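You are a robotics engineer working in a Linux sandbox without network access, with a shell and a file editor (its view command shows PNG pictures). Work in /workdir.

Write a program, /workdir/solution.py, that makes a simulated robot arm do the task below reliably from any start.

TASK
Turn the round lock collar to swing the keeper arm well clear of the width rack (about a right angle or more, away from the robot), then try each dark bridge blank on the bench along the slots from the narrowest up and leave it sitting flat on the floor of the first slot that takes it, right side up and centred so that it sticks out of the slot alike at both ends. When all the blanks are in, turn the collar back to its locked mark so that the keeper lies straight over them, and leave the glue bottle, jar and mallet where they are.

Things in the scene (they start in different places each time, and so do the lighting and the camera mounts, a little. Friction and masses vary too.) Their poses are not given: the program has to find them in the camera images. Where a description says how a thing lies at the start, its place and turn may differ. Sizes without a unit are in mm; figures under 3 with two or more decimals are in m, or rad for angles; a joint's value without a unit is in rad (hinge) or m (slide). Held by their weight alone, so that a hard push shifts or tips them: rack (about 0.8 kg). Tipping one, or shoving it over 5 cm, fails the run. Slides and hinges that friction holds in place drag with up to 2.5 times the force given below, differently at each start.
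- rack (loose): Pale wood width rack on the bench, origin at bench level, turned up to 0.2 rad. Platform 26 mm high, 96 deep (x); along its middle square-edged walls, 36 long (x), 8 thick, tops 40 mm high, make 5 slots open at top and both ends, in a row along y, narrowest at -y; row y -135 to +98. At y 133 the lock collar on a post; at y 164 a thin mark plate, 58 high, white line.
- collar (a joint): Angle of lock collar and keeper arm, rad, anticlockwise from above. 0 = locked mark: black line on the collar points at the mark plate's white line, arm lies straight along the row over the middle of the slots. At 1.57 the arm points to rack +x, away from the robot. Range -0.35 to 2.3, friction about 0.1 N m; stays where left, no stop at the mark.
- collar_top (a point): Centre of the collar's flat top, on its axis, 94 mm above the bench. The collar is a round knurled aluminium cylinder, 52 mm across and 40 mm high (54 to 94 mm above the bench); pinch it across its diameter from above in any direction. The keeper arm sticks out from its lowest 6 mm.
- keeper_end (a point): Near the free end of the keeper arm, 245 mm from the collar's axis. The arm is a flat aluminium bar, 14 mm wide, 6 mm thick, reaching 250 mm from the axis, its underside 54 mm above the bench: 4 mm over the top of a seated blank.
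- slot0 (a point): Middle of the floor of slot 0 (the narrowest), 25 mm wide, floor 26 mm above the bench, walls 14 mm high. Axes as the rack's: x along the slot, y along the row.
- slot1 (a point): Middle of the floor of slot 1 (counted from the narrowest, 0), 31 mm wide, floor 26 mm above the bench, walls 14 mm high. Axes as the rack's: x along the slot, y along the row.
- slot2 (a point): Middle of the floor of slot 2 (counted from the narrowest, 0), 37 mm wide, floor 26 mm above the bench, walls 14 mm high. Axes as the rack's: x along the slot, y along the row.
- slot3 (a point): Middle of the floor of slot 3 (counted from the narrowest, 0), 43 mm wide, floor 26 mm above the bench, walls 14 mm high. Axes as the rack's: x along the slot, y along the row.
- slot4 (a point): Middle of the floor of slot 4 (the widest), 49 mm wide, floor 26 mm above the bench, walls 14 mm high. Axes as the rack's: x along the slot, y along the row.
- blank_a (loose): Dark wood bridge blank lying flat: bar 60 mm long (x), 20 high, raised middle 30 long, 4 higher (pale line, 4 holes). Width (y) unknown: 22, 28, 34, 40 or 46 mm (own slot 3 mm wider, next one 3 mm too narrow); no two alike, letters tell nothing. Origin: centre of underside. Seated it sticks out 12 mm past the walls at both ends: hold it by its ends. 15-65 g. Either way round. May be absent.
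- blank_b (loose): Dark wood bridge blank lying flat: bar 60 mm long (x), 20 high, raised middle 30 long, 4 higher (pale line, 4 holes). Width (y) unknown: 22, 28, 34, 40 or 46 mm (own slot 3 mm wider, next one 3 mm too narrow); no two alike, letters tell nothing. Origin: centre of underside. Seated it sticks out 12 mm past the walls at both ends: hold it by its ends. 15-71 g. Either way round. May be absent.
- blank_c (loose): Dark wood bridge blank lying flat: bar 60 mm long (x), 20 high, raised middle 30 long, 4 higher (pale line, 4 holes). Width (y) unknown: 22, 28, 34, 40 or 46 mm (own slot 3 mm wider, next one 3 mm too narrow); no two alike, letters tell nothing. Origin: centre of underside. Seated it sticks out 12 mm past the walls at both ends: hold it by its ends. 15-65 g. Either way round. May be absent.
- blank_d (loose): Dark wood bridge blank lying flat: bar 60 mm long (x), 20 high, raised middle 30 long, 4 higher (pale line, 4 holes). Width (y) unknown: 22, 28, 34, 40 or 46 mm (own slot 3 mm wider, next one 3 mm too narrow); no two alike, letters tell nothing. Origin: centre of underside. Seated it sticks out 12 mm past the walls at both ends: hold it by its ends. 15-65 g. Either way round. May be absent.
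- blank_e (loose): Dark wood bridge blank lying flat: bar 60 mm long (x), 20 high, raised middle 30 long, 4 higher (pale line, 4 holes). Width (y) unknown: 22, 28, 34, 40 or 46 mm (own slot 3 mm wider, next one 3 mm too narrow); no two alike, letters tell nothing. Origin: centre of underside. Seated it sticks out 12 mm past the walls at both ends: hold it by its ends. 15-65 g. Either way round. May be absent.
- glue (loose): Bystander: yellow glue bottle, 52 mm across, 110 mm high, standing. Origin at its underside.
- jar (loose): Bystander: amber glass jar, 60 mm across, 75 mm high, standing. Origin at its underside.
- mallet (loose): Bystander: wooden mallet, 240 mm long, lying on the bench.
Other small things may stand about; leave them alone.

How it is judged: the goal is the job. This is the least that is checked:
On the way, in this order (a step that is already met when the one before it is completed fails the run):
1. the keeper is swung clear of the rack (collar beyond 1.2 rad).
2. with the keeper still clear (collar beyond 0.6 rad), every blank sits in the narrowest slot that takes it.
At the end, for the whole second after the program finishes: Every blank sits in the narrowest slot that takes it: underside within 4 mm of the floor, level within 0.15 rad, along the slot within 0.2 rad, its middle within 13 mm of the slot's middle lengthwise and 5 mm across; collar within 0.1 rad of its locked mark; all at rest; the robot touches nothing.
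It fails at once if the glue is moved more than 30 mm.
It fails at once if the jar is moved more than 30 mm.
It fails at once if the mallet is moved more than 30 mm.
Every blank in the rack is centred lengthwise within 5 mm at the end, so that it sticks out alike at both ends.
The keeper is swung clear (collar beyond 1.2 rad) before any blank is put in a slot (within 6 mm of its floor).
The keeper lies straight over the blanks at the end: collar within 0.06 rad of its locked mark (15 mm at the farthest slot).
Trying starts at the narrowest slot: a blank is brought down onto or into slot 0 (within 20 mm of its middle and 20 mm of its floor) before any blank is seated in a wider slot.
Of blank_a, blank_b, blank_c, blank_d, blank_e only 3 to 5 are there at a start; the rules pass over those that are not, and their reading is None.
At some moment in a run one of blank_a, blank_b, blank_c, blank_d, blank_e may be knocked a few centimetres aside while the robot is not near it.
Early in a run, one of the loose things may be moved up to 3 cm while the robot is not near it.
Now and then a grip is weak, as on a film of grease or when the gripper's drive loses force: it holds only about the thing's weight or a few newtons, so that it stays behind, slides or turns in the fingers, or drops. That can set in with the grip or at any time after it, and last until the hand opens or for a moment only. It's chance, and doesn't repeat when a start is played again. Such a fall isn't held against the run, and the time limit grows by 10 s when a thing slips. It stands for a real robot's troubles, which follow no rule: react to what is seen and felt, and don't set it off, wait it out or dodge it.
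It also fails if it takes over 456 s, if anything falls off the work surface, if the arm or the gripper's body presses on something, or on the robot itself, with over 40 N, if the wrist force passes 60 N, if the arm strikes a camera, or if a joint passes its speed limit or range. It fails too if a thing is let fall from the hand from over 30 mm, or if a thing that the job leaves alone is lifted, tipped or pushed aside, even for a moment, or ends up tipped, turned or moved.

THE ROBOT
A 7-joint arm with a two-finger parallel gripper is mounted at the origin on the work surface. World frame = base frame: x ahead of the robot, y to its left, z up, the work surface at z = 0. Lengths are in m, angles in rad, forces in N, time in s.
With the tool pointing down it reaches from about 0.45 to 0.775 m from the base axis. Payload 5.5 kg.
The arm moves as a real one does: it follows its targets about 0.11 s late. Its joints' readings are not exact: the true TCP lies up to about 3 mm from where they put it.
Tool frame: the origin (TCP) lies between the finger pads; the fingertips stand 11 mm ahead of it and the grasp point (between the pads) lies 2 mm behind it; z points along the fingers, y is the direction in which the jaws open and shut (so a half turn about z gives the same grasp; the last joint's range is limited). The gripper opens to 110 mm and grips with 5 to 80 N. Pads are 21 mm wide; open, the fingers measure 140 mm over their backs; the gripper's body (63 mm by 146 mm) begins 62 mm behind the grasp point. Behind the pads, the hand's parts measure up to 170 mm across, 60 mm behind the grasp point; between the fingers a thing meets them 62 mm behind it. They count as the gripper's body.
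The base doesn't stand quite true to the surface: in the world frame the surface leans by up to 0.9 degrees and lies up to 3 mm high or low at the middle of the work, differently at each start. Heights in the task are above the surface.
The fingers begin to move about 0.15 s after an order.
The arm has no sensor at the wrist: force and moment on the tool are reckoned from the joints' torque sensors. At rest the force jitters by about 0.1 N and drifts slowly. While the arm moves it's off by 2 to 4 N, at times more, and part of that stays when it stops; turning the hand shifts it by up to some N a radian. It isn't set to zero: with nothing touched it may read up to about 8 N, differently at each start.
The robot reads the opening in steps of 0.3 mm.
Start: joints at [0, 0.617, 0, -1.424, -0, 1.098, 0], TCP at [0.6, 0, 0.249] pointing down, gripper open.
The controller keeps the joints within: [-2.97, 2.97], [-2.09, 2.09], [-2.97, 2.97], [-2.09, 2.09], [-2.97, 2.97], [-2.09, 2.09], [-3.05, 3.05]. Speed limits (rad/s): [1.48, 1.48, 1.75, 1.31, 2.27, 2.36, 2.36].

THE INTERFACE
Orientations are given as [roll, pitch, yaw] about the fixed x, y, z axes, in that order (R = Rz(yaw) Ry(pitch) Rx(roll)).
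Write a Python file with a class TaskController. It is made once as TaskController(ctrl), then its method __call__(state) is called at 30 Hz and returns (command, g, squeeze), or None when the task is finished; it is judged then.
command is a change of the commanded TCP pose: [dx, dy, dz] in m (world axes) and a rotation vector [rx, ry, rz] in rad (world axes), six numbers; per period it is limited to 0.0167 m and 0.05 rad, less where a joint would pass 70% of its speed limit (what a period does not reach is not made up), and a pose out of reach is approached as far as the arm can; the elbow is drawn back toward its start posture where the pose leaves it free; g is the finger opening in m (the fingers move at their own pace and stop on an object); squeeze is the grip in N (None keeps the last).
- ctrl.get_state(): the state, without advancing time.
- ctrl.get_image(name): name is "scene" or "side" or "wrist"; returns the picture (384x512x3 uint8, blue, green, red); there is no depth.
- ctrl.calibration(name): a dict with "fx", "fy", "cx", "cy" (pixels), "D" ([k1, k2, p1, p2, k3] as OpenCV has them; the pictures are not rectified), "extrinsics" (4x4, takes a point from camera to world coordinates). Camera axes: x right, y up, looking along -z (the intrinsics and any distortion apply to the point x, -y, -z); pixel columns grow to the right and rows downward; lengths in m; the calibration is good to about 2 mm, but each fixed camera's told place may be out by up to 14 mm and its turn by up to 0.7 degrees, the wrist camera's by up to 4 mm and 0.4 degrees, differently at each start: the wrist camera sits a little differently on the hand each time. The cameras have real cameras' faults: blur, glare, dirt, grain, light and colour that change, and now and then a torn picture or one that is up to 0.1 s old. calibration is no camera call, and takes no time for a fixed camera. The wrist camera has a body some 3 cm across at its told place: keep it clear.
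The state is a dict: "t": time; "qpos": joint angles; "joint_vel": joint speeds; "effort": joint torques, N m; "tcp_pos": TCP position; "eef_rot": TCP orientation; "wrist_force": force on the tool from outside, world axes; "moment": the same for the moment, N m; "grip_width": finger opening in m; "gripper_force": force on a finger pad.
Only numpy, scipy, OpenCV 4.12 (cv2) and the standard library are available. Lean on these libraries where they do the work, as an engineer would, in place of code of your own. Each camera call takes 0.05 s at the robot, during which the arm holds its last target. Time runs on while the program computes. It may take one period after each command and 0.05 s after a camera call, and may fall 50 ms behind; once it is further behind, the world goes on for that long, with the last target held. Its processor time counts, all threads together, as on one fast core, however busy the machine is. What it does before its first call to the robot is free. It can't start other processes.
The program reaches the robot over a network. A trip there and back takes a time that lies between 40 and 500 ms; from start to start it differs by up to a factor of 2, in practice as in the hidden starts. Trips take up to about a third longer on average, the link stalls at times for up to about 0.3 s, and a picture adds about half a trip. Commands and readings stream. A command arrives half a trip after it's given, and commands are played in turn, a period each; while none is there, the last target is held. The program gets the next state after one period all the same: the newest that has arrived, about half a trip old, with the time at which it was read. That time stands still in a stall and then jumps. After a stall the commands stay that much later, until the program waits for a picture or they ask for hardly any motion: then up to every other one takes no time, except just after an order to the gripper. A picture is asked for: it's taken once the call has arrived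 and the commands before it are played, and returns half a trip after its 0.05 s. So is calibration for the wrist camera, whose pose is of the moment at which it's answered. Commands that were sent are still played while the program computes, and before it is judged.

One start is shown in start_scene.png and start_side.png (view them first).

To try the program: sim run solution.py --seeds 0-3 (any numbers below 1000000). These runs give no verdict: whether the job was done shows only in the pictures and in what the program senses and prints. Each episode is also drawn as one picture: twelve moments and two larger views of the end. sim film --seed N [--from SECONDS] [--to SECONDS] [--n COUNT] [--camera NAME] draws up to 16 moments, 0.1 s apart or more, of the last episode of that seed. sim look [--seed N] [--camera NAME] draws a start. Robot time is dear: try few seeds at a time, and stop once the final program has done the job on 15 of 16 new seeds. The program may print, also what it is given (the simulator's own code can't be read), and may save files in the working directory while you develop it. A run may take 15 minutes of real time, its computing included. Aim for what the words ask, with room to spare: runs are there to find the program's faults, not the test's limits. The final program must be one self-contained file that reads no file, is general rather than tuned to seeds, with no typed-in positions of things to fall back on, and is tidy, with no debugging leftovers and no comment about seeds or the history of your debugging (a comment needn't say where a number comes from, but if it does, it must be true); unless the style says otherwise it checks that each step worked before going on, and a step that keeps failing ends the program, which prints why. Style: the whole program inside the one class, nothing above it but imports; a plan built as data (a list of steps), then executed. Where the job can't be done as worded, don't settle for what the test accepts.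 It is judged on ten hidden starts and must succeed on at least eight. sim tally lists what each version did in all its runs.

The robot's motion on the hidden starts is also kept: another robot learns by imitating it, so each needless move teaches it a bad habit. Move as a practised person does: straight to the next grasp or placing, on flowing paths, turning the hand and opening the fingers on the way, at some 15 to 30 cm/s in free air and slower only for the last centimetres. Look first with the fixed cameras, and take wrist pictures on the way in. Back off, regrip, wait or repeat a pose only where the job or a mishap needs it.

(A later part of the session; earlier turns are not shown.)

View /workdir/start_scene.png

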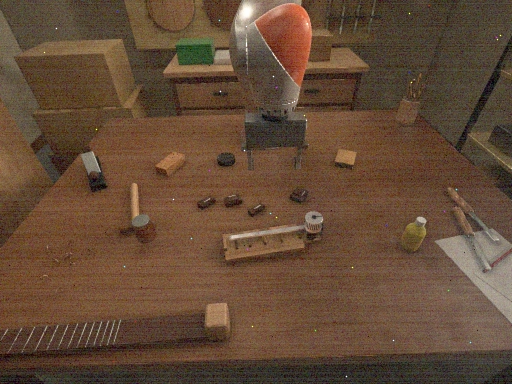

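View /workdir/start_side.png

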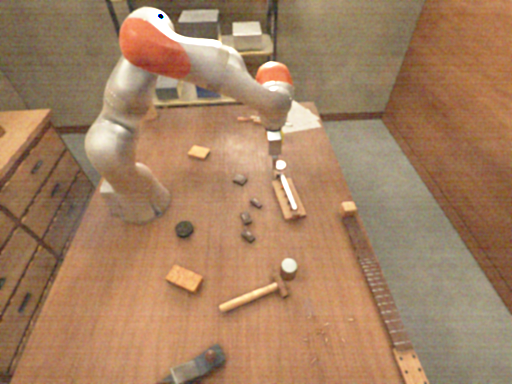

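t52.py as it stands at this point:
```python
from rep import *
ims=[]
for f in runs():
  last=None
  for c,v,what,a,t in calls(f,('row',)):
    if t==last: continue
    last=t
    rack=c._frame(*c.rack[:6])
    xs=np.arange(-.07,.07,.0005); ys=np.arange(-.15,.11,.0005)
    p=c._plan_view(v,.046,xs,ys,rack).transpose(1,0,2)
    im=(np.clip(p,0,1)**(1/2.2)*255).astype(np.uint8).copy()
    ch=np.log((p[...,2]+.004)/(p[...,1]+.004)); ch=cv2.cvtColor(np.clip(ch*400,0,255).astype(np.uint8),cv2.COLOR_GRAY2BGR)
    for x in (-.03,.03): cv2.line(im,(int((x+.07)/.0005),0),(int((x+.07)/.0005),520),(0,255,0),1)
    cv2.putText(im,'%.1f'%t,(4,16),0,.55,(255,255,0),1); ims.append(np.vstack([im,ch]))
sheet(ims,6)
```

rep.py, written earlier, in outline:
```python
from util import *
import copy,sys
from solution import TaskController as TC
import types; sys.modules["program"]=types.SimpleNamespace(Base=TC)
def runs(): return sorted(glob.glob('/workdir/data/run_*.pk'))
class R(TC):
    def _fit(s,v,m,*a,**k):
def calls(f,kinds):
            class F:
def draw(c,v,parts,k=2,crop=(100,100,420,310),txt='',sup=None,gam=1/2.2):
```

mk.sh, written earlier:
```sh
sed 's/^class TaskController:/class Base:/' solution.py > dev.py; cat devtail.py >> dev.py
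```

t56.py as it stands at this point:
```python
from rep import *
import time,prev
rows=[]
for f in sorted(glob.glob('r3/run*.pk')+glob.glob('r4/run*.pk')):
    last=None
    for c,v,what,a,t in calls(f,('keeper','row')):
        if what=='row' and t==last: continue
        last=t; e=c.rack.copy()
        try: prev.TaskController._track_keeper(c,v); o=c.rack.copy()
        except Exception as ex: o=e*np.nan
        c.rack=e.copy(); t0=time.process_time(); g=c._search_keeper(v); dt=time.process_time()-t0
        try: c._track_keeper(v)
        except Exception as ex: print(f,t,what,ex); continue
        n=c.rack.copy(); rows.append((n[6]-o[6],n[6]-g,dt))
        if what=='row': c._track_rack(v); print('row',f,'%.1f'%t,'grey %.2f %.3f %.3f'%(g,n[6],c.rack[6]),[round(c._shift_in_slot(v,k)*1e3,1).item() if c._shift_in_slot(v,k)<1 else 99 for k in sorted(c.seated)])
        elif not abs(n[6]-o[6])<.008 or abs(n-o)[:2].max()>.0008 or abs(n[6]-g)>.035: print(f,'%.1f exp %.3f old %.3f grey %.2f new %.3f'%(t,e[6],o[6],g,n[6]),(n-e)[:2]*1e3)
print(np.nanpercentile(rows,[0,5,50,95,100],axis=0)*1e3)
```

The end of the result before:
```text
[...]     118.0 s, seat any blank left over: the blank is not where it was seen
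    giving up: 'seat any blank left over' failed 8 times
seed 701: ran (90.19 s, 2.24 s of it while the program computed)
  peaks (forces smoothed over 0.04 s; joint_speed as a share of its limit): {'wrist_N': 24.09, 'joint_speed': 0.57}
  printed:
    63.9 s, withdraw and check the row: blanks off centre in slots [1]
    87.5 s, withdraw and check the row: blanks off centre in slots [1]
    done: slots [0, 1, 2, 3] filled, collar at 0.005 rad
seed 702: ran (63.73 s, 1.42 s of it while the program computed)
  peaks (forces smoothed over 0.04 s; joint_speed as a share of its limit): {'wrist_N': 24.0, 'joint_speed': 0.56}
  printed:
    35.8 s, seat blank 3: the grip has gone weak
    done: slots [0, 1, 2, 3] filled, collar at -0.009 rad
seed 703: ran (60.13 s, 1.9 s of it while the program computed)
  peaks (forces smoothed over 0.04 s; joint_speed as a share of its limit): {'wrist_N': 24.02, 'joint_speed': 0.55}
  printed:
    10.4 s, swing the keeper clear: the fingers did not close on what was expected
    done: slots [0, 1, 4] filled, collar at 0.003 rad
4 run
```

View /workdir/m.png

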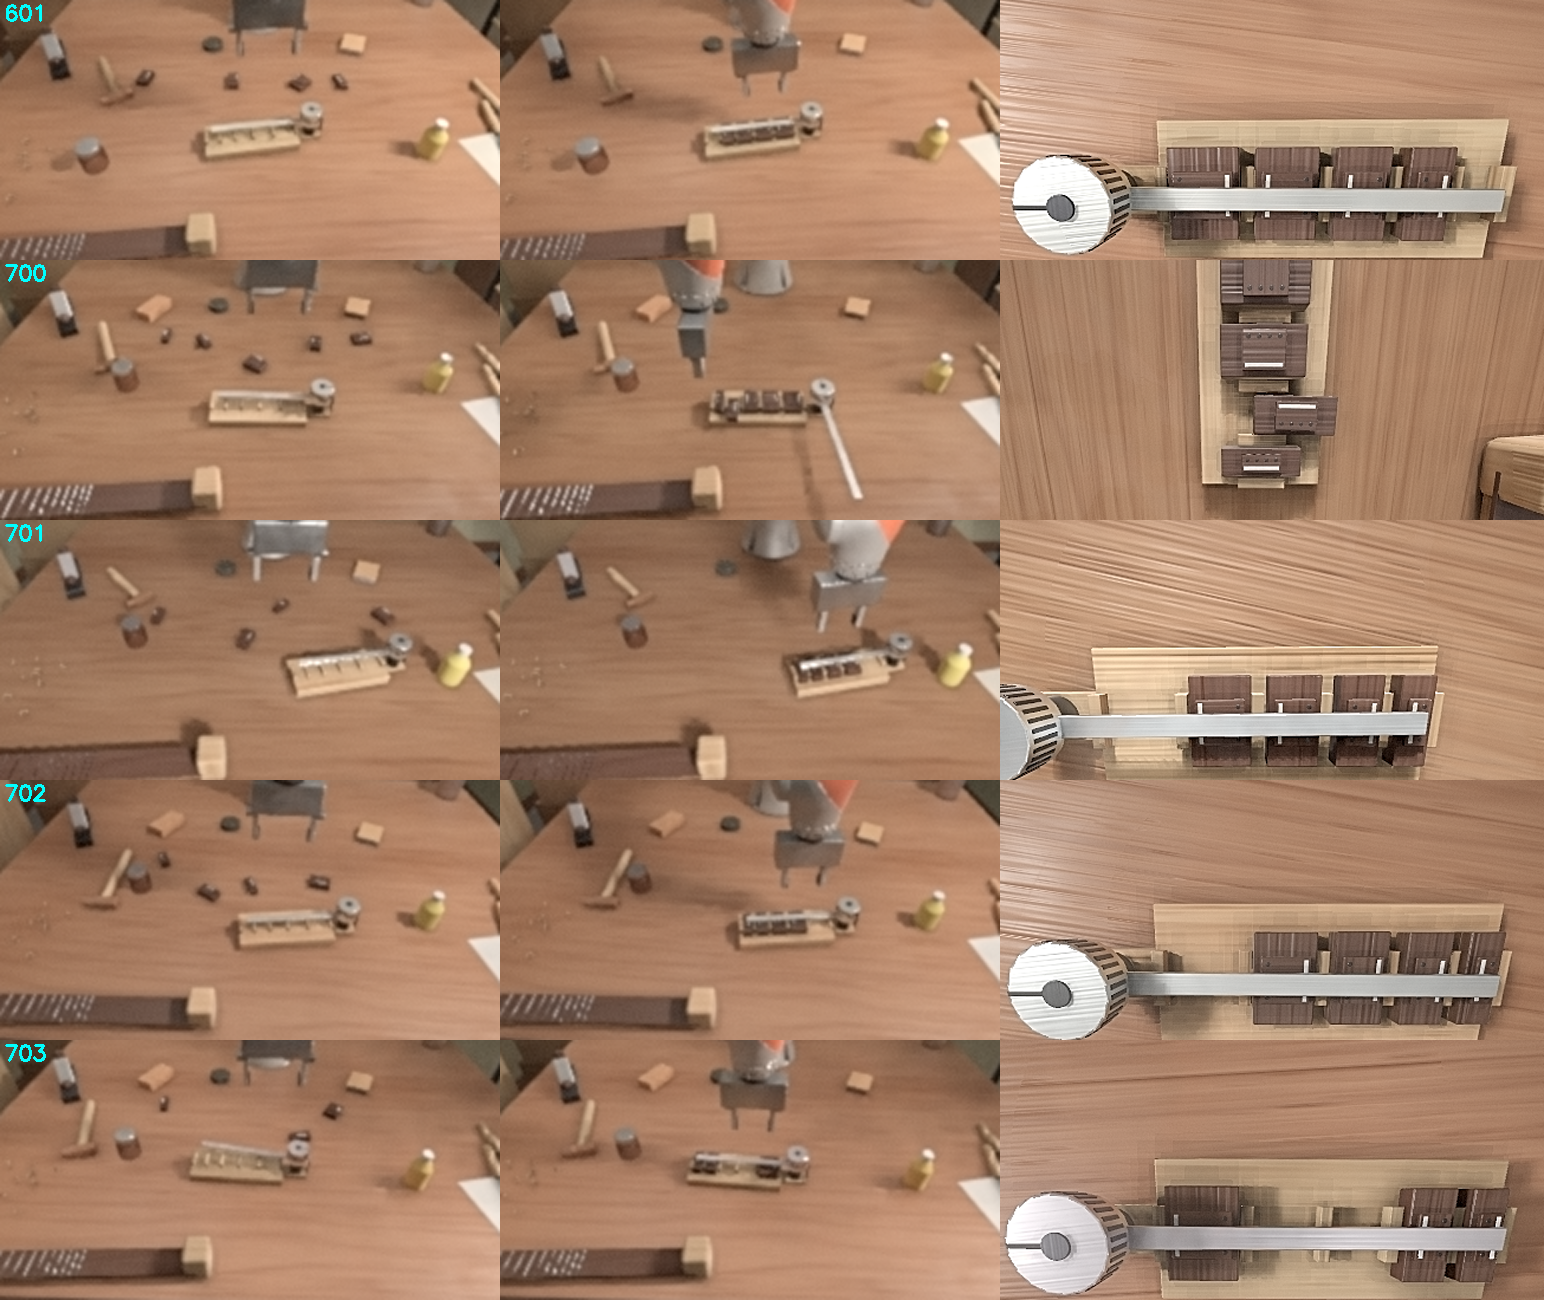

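```bash
cd /workdir && sim film --seed 703 --from 3 --to 12 --n 16 --camera wrist;  mv data/run_*.pk r4/; sh mk.sh; sim run dev.py --seeds 700-701 | grep -v "drawn\|in hand\|try" | awk '/^seed/||/saved/||$1+0>55'; python3 t52.py
```

View /workdir/m.png

```text
picture: /workdir/pics/part_25_703.png
seed 700: ran (136.95 s, 2.88 s of it while the program computed)
     57.0   rack d [ 0.2 -0.   0.2  0.5 -0.1  0.4  0. ] abs [ 3.3 -5.2  4. ] 0.83
     61.7   in slot 4 [ 0.2 -0.1] fz 1.0
     64.5 identify True [0.4315 0.1512 0.0026] 0.046 -> 0.034 0.0 (1.17, 0.22)
     68.6   rack d [-0.2 -0.5  0.5 -0.3  0.1 -0.   0. ] abs [ 3.8 -5.1  3.9] 0.83
     70.9   in slot 2 [-0.8  1.1] fz -0.2
     72.9   rack d [-1.2  1.2 -0.  -4.5  0.   0.1  4.1] abs [ 3.8 -5.1  4. ] 0.69
     72.9   keeper 1.686 [ 0.1 -0.5]
     76.9   keeper 0.006 [ 0.1 -0.7]
     76.9   rack d [  1.7   0.8  -0.   13.6  -0.1   0.1 -13.1] abs [ 3.8 -5.1  4.1] 0.7
     79.3   keeper -0.013 [ 0.2 -0.6]
     79.3   rack d [ 0.3  0.7 -0.   1.1 -0.   0.2 -1.9] abs [ 3.8 -5.1  4.2] 0.79
     79.3   row 1 inf -0.015
     79.3   row 0 1.2 -0.015
     79.3   row 3 -0.3 -0.015
     79.3   row 4 inf -0.015
     79.3   row 2 -0.7 -0.015
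    79.3 s, withdraw and check the row: blanks off centre in slots [1, 4]
     80.4   keeper -0.015 [-0.1 -0.6]
     80.4   rack d [ 0.3  0.4 -0.   0.9  0.   0.1 -1.9] abs [ 3.7 -5.1  4.4] 0.77
     80.4   row 1 inf -0.017
     80.4   row 0 inf -0.017
     80.4   row 3 inf -0.017
     80.4   row 4 inf -0.017
     80.4   row 2 -1.2 -0.017
     82.2   rack d [-0.1  0.3  0.   0.9 -0.1 -0.   1.5] abs [ 3.8 -5.2  4.4] 0.76
     82.2   keeper -0.015 [-0.  -0.4]
     86.2   keeper 1.687 [-0.6  0. ]
     89.0 identify False [ 0.6973 -0.1368  0.0292] 0.022 -> 0.022 0.026 (0.0, 0.0)
     90.2 identify False [ 0.6973 -0.1368  0.0292] 0.022 -> 0.022 0.026 (0.0, 0.0)
    92.7 s, seat any blank left over: the blank is not where it was seen
     94.2 identify False [ 0.6973 -0.1368  0.0292] 0.022 -> 0.022 0.026 (0.0, 0.0)
     95.3 identify False [ 0.6973 -0.1368  0.0292] 0.022 -> 0.022 0.026 (0.0, 0.0)
    97.9 s, seat any blank left over: the blank is not where it was seen
     99.3 identify False [ 0.6973 -0.1368  0.0292] 0.022 -> 0.022 0.026 (0.0, 0.0)
    100.5 identify False [ 0.6973 -0.1368  0.0292] 0.022 -> 0.022 0.026 (0.0, 0.0)
    102.9 s, seat any blank left over: the blank is not where it was seen
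    104.4 identify False [ 0.6973 -0.1368  0.0292] 0.022 -> 0.022 0.026 (0.0, 0.0)
    105.6 identify False [ 0.6973 -0.1368  0.0292] 0.022 -> 0.022 0.026 (0.0, 0.0)
    108.1 s, seat any blank left over: the blank is not where it was seen
    109.5 identify False [ 0.6973 -0.1368  0.0292] 0.022 -> 0.022 0.026 (0.0, 0.0)
    110.6 identify False [ 0.6973 -0.1368  0.0292] 0.022 -> 0.022 0.026 (0.0, 0.0)
    113.0 s, seat any blank left over: the blank is not where it was seen
    114.4 identify False [ 0.6973 -0.1368  0.0292] 0.022 -> 0.022 0.026 (0.0, 0.0)
    115.5 identify True [ 0.6953 -0.1374  0.0293] 0.022 -> 0.022 0.026 (1.24, 0.41)
    115.5 identify False [ 0.6976 -0.1007  0.0294] 0.028 -> 0.028 0.026 (0.0, 0.0)
    115.5 identify False [ 0.6986 -0.0104  0.0298] 0.04 -> 0.04 0.026 (0.0, 0.0)
    118.1   rack d [-1.1 -0.9 -0.4 -3.7 -0.1  0.9  0. ] abs [ 3.3 -5.3  5.3] 0.69
    120.4   in slot 0 [-0.4  1. ] fz 0.0
    121.5 identify False [ 0.6976 -0.1007  0.0294] 0.028 -> 0.028 0.026 (0.0, 0.0)
    122.7 identify False [ 0.6976 -0.1007  0.0294] 0.028 -> 0.028 0.026 (0.0, 0.0)
    125.2 s, seat any blank left over: the blank is not where it was seen
    126.7 identify False [ 0.6976 -0.1007  0.0294] 0.028 -> 0.028 0.026 (0.0, 0.0)
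    127.8 identify False [ 0.6976 -0.1007  0.0294] 0.028 -> 0.028 0.026 (0.0, 0.0)
    130.3 s, seat any blank left over: the blank is not where it was seen
    131.6 identify False [ 0.6976 -0.1007  0.0294] 0.028 -> 0.028 0.026 (0.0, 0.0)
    132.8 identify False [ 0.6976 -0.1007  0.0294] 0.028 -> 0.028 0.026 (0.0, 0.0)
    135.3 s, seat any blank left over: the blank is not where it was seen
    saved data/run_1799228413.51.pk
seed 701: ran (90.22 s, 2.95 s of it while the program computed)
     57.2   rack d [-1.2  1.8 -0.   2.8 -0.   0.1  8.6] abs [ 3.8 -1.8 -2.3] 0.77
     57.2   keeper 1.671 [-0.4 -0.3]
     61.2   keeper 0.015 [-0.  -0.1]
     61.2   rack d [  2.9   0.6   0.   15.3  -0.1   0.1 -23.1] abs [ 3.9 -1.9 -2.1] 0.49
     63.9   keeper -0.007 [-0.1 -0.7]
     63.9   rack d [ -1.1  -0.8   0.  -11.5  -0.1  -0.    9.9] abs [ 3.9 -2.  -2.1] 0.74
     63.9   row 1 -15.8 0.003
     63.9   row 2 -1.2 0.003
     63.9   row 3 -0.7 0.003
     63.9   row 0 -0.7 0.003
    63.9 s, withdraw and check the row: blanks off centre in slots [1]
     65.2   keeper 0.005 [-0.5  0.7]
     65.2   rack d [ 0.6 -0.6 -0.1  0.6 -0.1  0.2 -2.7] abs [ 3.8 -2.1 -2. ] 0.74
     65.2   row 1 -15.8 0.002
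     65.2   row 2 -1.2 0.002
     65.2   row 3 -0.7 0.002
     65.2   row 0 -1.2 0.002
     67.0   rack d [ 0.4  1.1  0.1  5.6 -0.1  0.1 -7. ] abs [ 3.9 -2.2 -1.9] 0.74
     67.0   keeper 0.0 [-0.7  0.1]
     71.0   keeper 1.669 [-0.4  0.1]
     73.7 identify True [0.7253 0.0861 0.03  ] 0.028 -> 0.028 0.026 (2.18, 0.61)
     76.4   rack d [-0.2 -1.8 -0.3 -7.5  0.2  0.2  0. ] abs [ 3.5 -2.  -1.7] 0.8
     78.7   in slot 1 [-0.4  0.8] fz 0.5
     80.8   rack d [-0.9  2.1 -0.   1.6 -0.   0.1  2.7] abs [ 3.5 -2.  -1.7] 0.78
     80.8   keeper 1.673 [-0.2 -0.2]
     84.8   keeper 0.015 [-0.1 -0.1]
     84.8   rack d [  2.5   0.6   0.   14.6  -0.1   0.1 -20.4] abs [ 3.6 -2.2 -1.5] 0.65
     87.4   keeper -0.005 [-0.  -0.3]
     87.4   rack d [ -1.   -1.   -0.  -11.6  -0.1   0.2   9.4] abs [ 3.5 -2.3 -1.3] 0.76
     87.4   row 2 -1.2 0.004
     87.4   row 3 -0.7 0.004
     87.4   row 0 -1.2 0.004
     87.4   row 1 -33.8 0.004
    87.4 s, withdraw and check the row: blanks off centre in slots [1]
     88.6   keeper 0.007 [-0.3  0.2]
     88.6   rack d [ 0.4 -0.4 -0.  -0.4 -0.   0.2 -1.5] abs [ 3.5 -2.3 -1.2] 0.78
     88.6   row 2 -1.2 0.006
     88.6   row 3 -1.2 0.006
     88.6   row 0 -1.2 0.006
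     88.6   row 1 -1.2 0.006
    saved data/run_1799228378.08.pk
```

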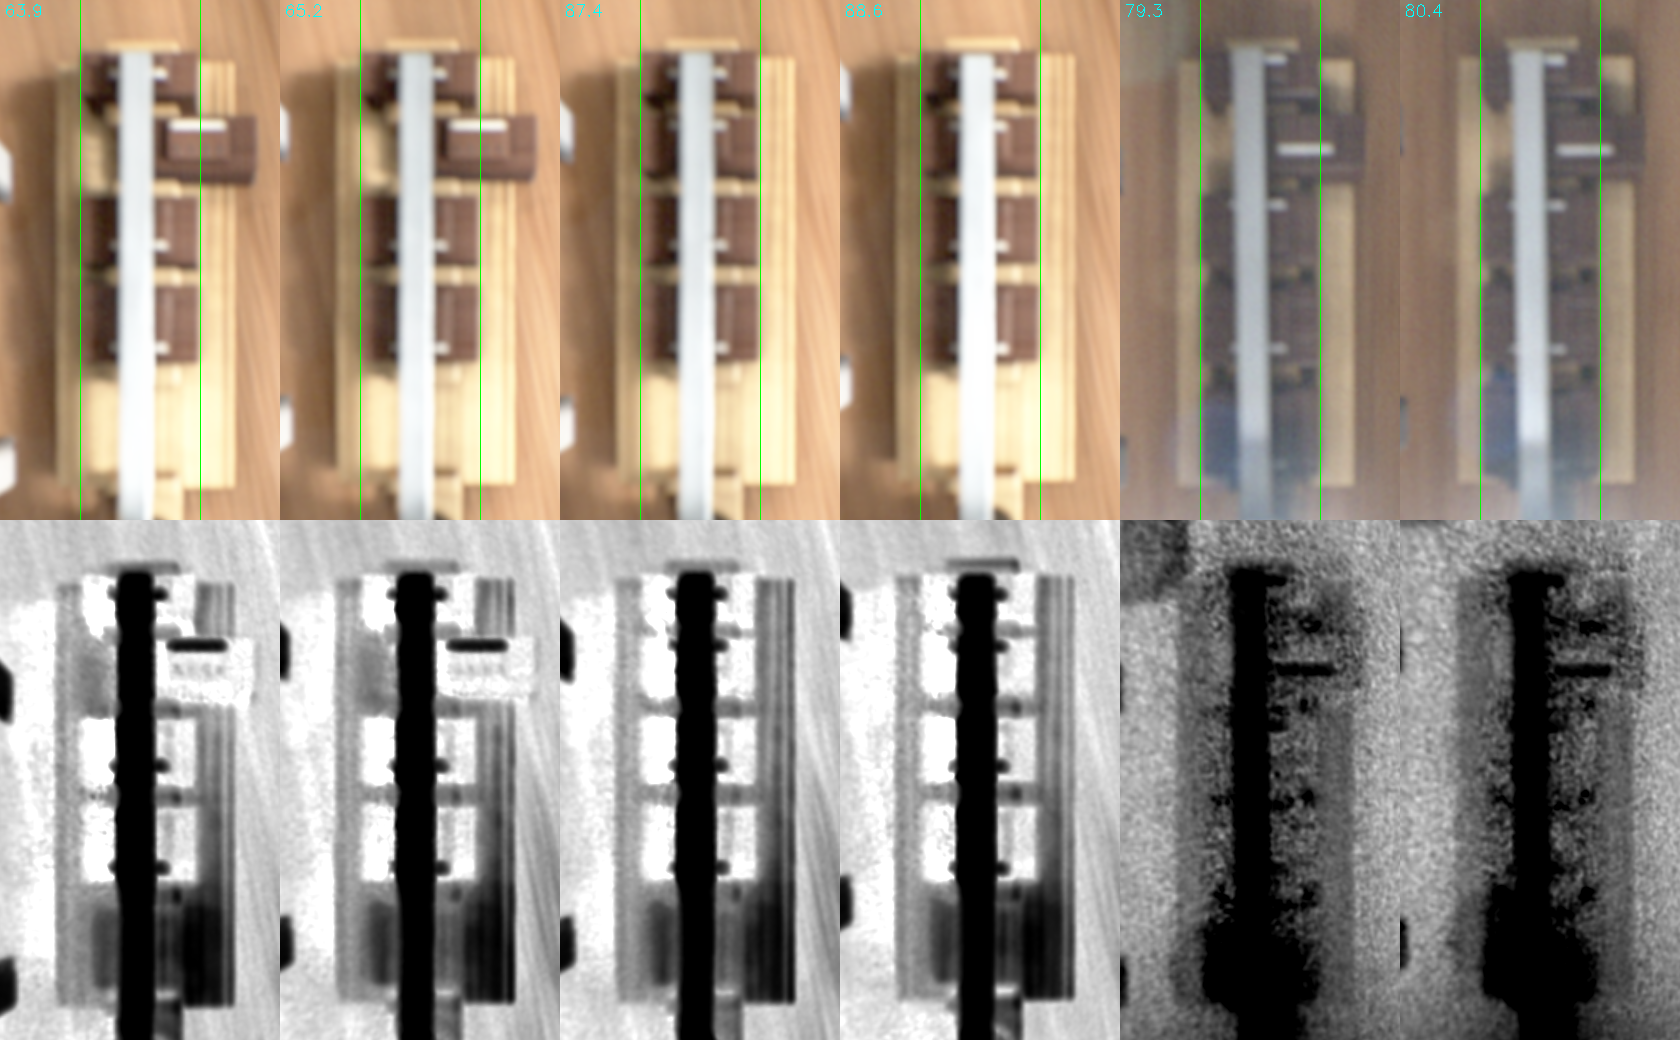

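```bash
cd /workdir && cat > t61.py <<'E'
from rep import *
from scipy import ndimage
def ends(self,view,slot):
        cell = 0.0005
        xs = cell * np.arange(-90, 91)
        ys = self.SLOT_Y[slot] + np.linspace(-1, 1, 21) * (self.WIDTHS[slot] / 2 - 0.003)
        strip = self._plan_view(view, self.FLOOR + 0.02, xs, ys, self._frame(*self.rack[:6]))
        _, green, red = np.median(np.log(strip + 0.004), axis=1).T
        rises = ndimage.gaussian_filter1d([20 * (red - green), -6 * green], 2.7, order=1)
        length = round(self.BLANK_LENGTH / cell) - 3
        a,b=np.maximum(rises[:,:-length],0).sum(0),np.maximum(-rises[:,length:],0).sum(0)
        return (xs[:-length]+xs[length:])/2,a,b
for f in sorted(glob.glob('r4/run*.pk')+runs()):
  last=None
  for c,v,what,_,t in calls(f,('row',)):
    if t==last: continue
    last=t
    c._track_keeper(v); c._track_rack(v)
    if abs(c.rack[6])>.04: continue
    o=''
    for k in range(5):
      x,a,b=ends(c,v,k); e=np.sqrt(a*b); i=e.argmax(); cen=abs(x)<=.0035
      o+=' |%s%5.1f %.2f %.2f c%.2f'%(' ' if k in c.seated else '-',x[i]*1e3,a[i],b[i],e[cen].max())
    print(f[-9:],'%5.1f'%t,o)
E
python3 t61.py; cat > t62.py <<'E'
from rep import *
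ims=[]
for c,v,what,(b,r),t in calls(sys.argv[1],('identify',)):
    if t<85 or len(ims)>=12: continue
    o=c._on_dark_wood; ws=c._width_scores; L=[]
    def od(view,line):
        x=o(view,line); L.append(('dark',x,(np.linalg.inv(c._frame(*c.rack[:6]))@line)[:2,3].round(3).tolist())); return x
    def w(view,line):
        x=ws(view,line); L.append(('score',x.max().round(2).item())); return x
    c._on_dark_wood=od; c._width_scores=w
    print('%.1f'%t,c._identify(v,b,r),b.width,L)
    ims.append(draw(c,v,c._hand_parts(v)+c._rack_parts(v,c.rack),k=1,crop=(100,0,460,300),txt='%.1f'%t))
sheet(ims,4)
E
python3 t62.py data/run_1799228413.51.pk; sed -n '/def _width_scores/,/def _settle_width/p' solution.py
```

View /workdir/m.png

View /workdir/pics/part_25_703.png

```text
378.08.pk  63.9  |  -0.7 1.05 1.40 c1.21 |   9.8 0.78 0.12 c0.00 |  -1.2 0.47 1.43 c0.82 |  -0.3 0.60 1.25 c0.87 |- -7.7 0.10 0.24 c0.00
378.08.pk  65.2  |  -0.7 0.95 1.44 c1.17 |  10.2 0.69 0.23 c0.04 |  -0.7 0.72 1.37 c0.99 |  -0.7 0.67 1.40 c0.97 |- 14.3 0.17 0.22 c0.00
378.08.pk  87.4  |  -0.7 0.82 1.46 c1.09 |  -1.2 0.41 1.64 c0.82 |  -1.2 0.53 1.43 c0.87 |  -0.7 0.56 1.39 c0.88 |- -7.7 0.10 0.37 c0.00
378.08.pk  88.6  |  -1.2 0.73 1.50 c1.05 |  -1.2 0.65 1.56 c1.01 |  -0.7 0.70 1.30 c0.96 |  -0.7 0.63 1.35 c0.92 |- -7.7 0.09 0.29 c0.00
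413.51.pk  79.3  |   0.3 0.55 0.60 c0.57 |   5.3 0.34 0.08 c0.12 |  -0.7 0.62 0.72 c0.66 |   0.3 0.53 0.53 c0.53 |   0.3 0.40 0.41 c0.40
413.51.pk  80.4  |  -0.3 0.45 0.51 c0.48 |   7.7 0.09 0.08 c0.02 |  -1.2 0.52 0.71 c0.61 |  -0.3 0.47 0.49 c0.48 |   0.7 0.36 0.35 c0.36
169.55.pk  64.3  |   0.7 0.92 1.32 c1.10 |   6.3 0.98 1.62 c0.22 |   0.7 0.56 1.28 c0.84 |   0.7 1.15 1.12 c1.13 |   0.7 0.92 0.97 c0.95
218.64.pk  51.6  |   7.7 1.81 0.88 c0.15 |  -0.3 1.76 1.22 c1.47 |- -1.2 0.10 0.35 c0.19 | -14.8 0.25 1.23 c0.08 |   0.3 1.37 1.62 c1.49
231.90.pk  63.3  |   0.3 1.46 1.16 c1.30 |   7.7 1.91 1.32 c0.24 | -14.3 0.13 1.10 c0.07 |   0.3 0.15 0.08 c0.11 |   1.2 1.07 0.93 c1.00
234.70.pk  70.0  | -14.8 0.06 0.93 c0.04 |  -6.3 0.07 0.05 c0.00 |   6.8 0.90 1.23 c0.40 |   0.3 1.08 1.36 c1.21 |   0.7 1.07 1.14 c1.10
405.53.pk 130.8  |  -0.7 0.79 1.06 c0.91 |   0.3 0.62 1.32 c0.91 |   0.3 1.05 1.18 c1.12 |   0.7 0.97 0.94 c0.95 |   0.3 0.79 0.51 c0.64
515.29.pk  63.2  |   0.3 1.46 1.23 c1.34 |   7.7 1.92 1.34 c0.23 | -14.3 0.17 1.07 c0.08 |   1.2 0.22 0.04 c0.10 |   1.2 1.11 0.94 c1.02
515.29.pk  64.2  |   0.3 1.42 0.94 c1.15 |   7.7 1.75 1.35 c0.20 | -14.8 0.07 1.16 c0.13 |   0.7 0.23 0.07 c0.12 |   1.2 0.93 0.92 c0.93
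737.03.pk  63.0  |   1.2 1.16 0.82 c0.97 |   8.7 1.37 1.30 c0.26 |   0.7 0.71 1.02 c0.85 |   0.3 1.22 1.01 c1.11 |   0.7 0.98 0.90 c0.94
737.03.pk  64.6  |  -0.7 0.85 1.09 c0.96 |   8.2 0.82 1.34 c0.25 |  -0.3 1.27 1.10 c1.18 |   0.3 1.07 1.05 c1.06 |  -0.3 0.84 0.74 c0.79
737.03.pk  89.0  |   1.2 1.00 1.22 c1.11 |  -0.3 0.77 1.40 c1.04 |  -0.3 1.12 1.18 c1.15 |   1.2 1.12 1.18 c1.15 |   0.7 0.83 0.74 c0.78
803.43.pk  64.0  |   0.3 1.50 1.09 c1.28 |   7.7 1.84 1.32 c0.26 | -14.3 0.13 1.13 c0.07 |   0.7 0.17 0.07 c0.11 |   1.2 1.05 0.98 c1.02
803.43.pk  65.1  |   0.3 1.46 0.95 c1.17 |   7.7 1.67 1.36 c0.20 | -14.8 0.07 1.23 c0.11 |   0.7 0.22 0.08 c0.14 |   1.2 0.91 0.90 c0.90
803.43.pk  96.7  |   0.3 1.47 0.94 c1.18 |   0.3 2.37 1.23 c1.71 |   0.7 1.46 1.20 c1.33 |   0.3 1.34 1.49 c1.41 |   1.2 0.95 0.84 c0.89
819.58.pk  73.9  | -14.8 0.05 0.95 c0.11 |   2.3 0.40 0.04 c0.12 |   7.2 0.89 1.21 c0.41 |   0.3 1.09 1.35 c1.21 |   0.7 1.14 1.14 c1.14
819.58.pk  74.9  | -14.8 0.07 0.99 c0.02 |   0.7 0.40 0.02 c0.10 |   6.3 0.75 1.21 c0.45 |  -0.3 0.96 1.36 c1.15 |   0.3 0.98 1.05 c1.02
819.58.pk 120.1  |  -0.3 1.28 1.41 c1.35 |  -0.3 1.32 1.43 c1.37 |  -1.2 0.93 1.27 c1.09 |   0.3 1.04 1.32 c1.17 |   0.7 0.94 1.02 c0.98
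89.0 False 0.022 [('dark', np.False_, [0.023, -0.073]), ('dark', np.True_, [-0.001, -0.046]), ('dark', np.False_, [-0.001, -0.118])]
90.2 False 0.022 [('dark', np.False_, [0.023, -0.073]), ('dark', np.False_, [-0.002, -0.118])]
94.2 False 0.022 [('dark', np.False_, [0.023, -0.073]), ('dark', np.True_, [-0.001, -0.046]), ('dark', np.False_, [-0.0, -0.118])]
95.3 False 0.022 [('dark', np.True_, [0.023, -0.073]), ('dark', np.False_, [-0.002, -0.118])]
99.3 False 0.022 [('dark', np.True_, [-0.001, -0.046]), ('dark', np.False_, [0.023, -0.073]), ('dark', np.False_, [-0.001, -0.118])]
100.5 False 0.022 [('dark', np.True_, [0.023, -0.073]), ('dark', np.False_, [-0.002, -0.118])]
104.4 False 0.022 [('dark', np.True_, [0.023, -0.073]), ('dark', np.True_, [-0.002, -0.046]), ('dark', np.False_, [-0.001, -0.118])]
105.6 False 0.022 [('dark', np.False_, [0.022, -0.073]), ('dark', np.False_, [-0.002, -0.118])]
109.5 False 0.022 [('dark', np.True_, [0.023, -0.073]), ('dark', np.False_, [-0.002, -0.046]), ('dark', np.False_, [-0.001, -0.118])]
110.6 False 0.022 [('dark', np.False_, [0.022, -0.073]), ('dark', np.False_, [-0.002, -0.118])]
114.4 False 0.022 [('dark', np.True_, [0.023, -0.073]), ('dark', np.True_, [-0.002, -0.046]), ('dark', np.False_, [-0.001, -0.118])]
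115.5 True 0.022 [('dark', np.True_, [-0.003, -0.119]), ('dark', np.False_, [0.022, -0.073]), ('score', 1.24)]
    def _width_scores(self, view, line):
        """How well each width explains the picture, with the line on the blank's +y or -y side.

        Just inside a long edge the colour should be that of the blank's top, just outside it should
        not (bench and shadows are redder), and there should be a sharp step between the two.
        """
        cell, top, bottom = 0.0005, 0.0186, 0.0014  # heights of the rounded long edges
        xs, ys = np.linspace(-0.026, 0.026, 53), cell * np.arange(-100, 101)
        stripe = self._apply(line, self._box((-16, 16), (-3, 3), [self.LINE_HEIGHT * 1000]))
        visible = self._visible(view, [*self._hand_parts(view), (self._pixels(view, stripe), None, True)])
        colour = {z: np.log(self._plan_view(view, z, xs, ys, line) + 0.004) for z in (top, bottom)}
        seen = {z: self._plan_view(view, z, xs, ys, line, visible) for z in (top, bottom)}
        beside_line = (abs(xs) > 0.0175)[:, None] & (abs(ys) < 0.005) & (seen[top] > 0.5)
        scores = np.zeros((len(self.WIDTHS), 2))
        if beside_line.sum() < 20:
            return scores
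        wood = np.median(colour[top][beside_line], axis=0)

        def saturated(redder, brighter):
            return 1 - 1 / (1 + redder ** 2 + brighter ** 2)

        def foreign(z, j, way):
            columns = j + way * np.arange(3, 10)
            change, weight = colour[z][:, columns] - wood, seen[z][:, columns]
            redder = np.maximum(change[..., 2] - change[..., 0], 0)
            unlike = saturated(redder / 0.12, change.mean(axis=2) / 0.8)
            return ((unlike - 0.5) * weight).sum() / (weight.sum() + 10)

        def step(z, j):
            bands = [colour[z][:, j + k:j + k + 4].mean(axis=1) for k in (-8, -4, 1, 5)]
            change = cv2.blur((bands[2] - bands[1] - (bands[3] - bands[0]) / 3)[None], (7, 1))[0]
            sharp = saturated((change[:, 2] - change[:, 0]) / 0.1, change.mean(axis=1) / 0.2)
            weight = seen[z][:, j - 3] * seen[z][:, j + 3]
            return 0.4 + ((sharp - 0.4) * weight).sum() / (weight.sum() + 5)

        eye_y = self._apply(np.linalg.inv(line), view.camera[:3, 3])[1]
        for (i, width), (k, side) in itertools.product(enumerate(self.WIDTHS), enumerate((1, -1))):
            for y, outward in ((side * self.LINE_INSET, side), (side * (self.LINE_INSET - width), -side)):
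                z, j = bottom if outward * (eye_y - y) > 0 else top, 100 + round(y / cell)
                scores[i, k] += (foreign(z, j, outward) - foreign(top, j, -outward)) * 2 / 3
                scores[i, k] += max(step(z, j + slack) for slack in (-1, 0, 1)) * 4 / 3
        return scores

    def _settle_width(self, blank, line, scores):
```

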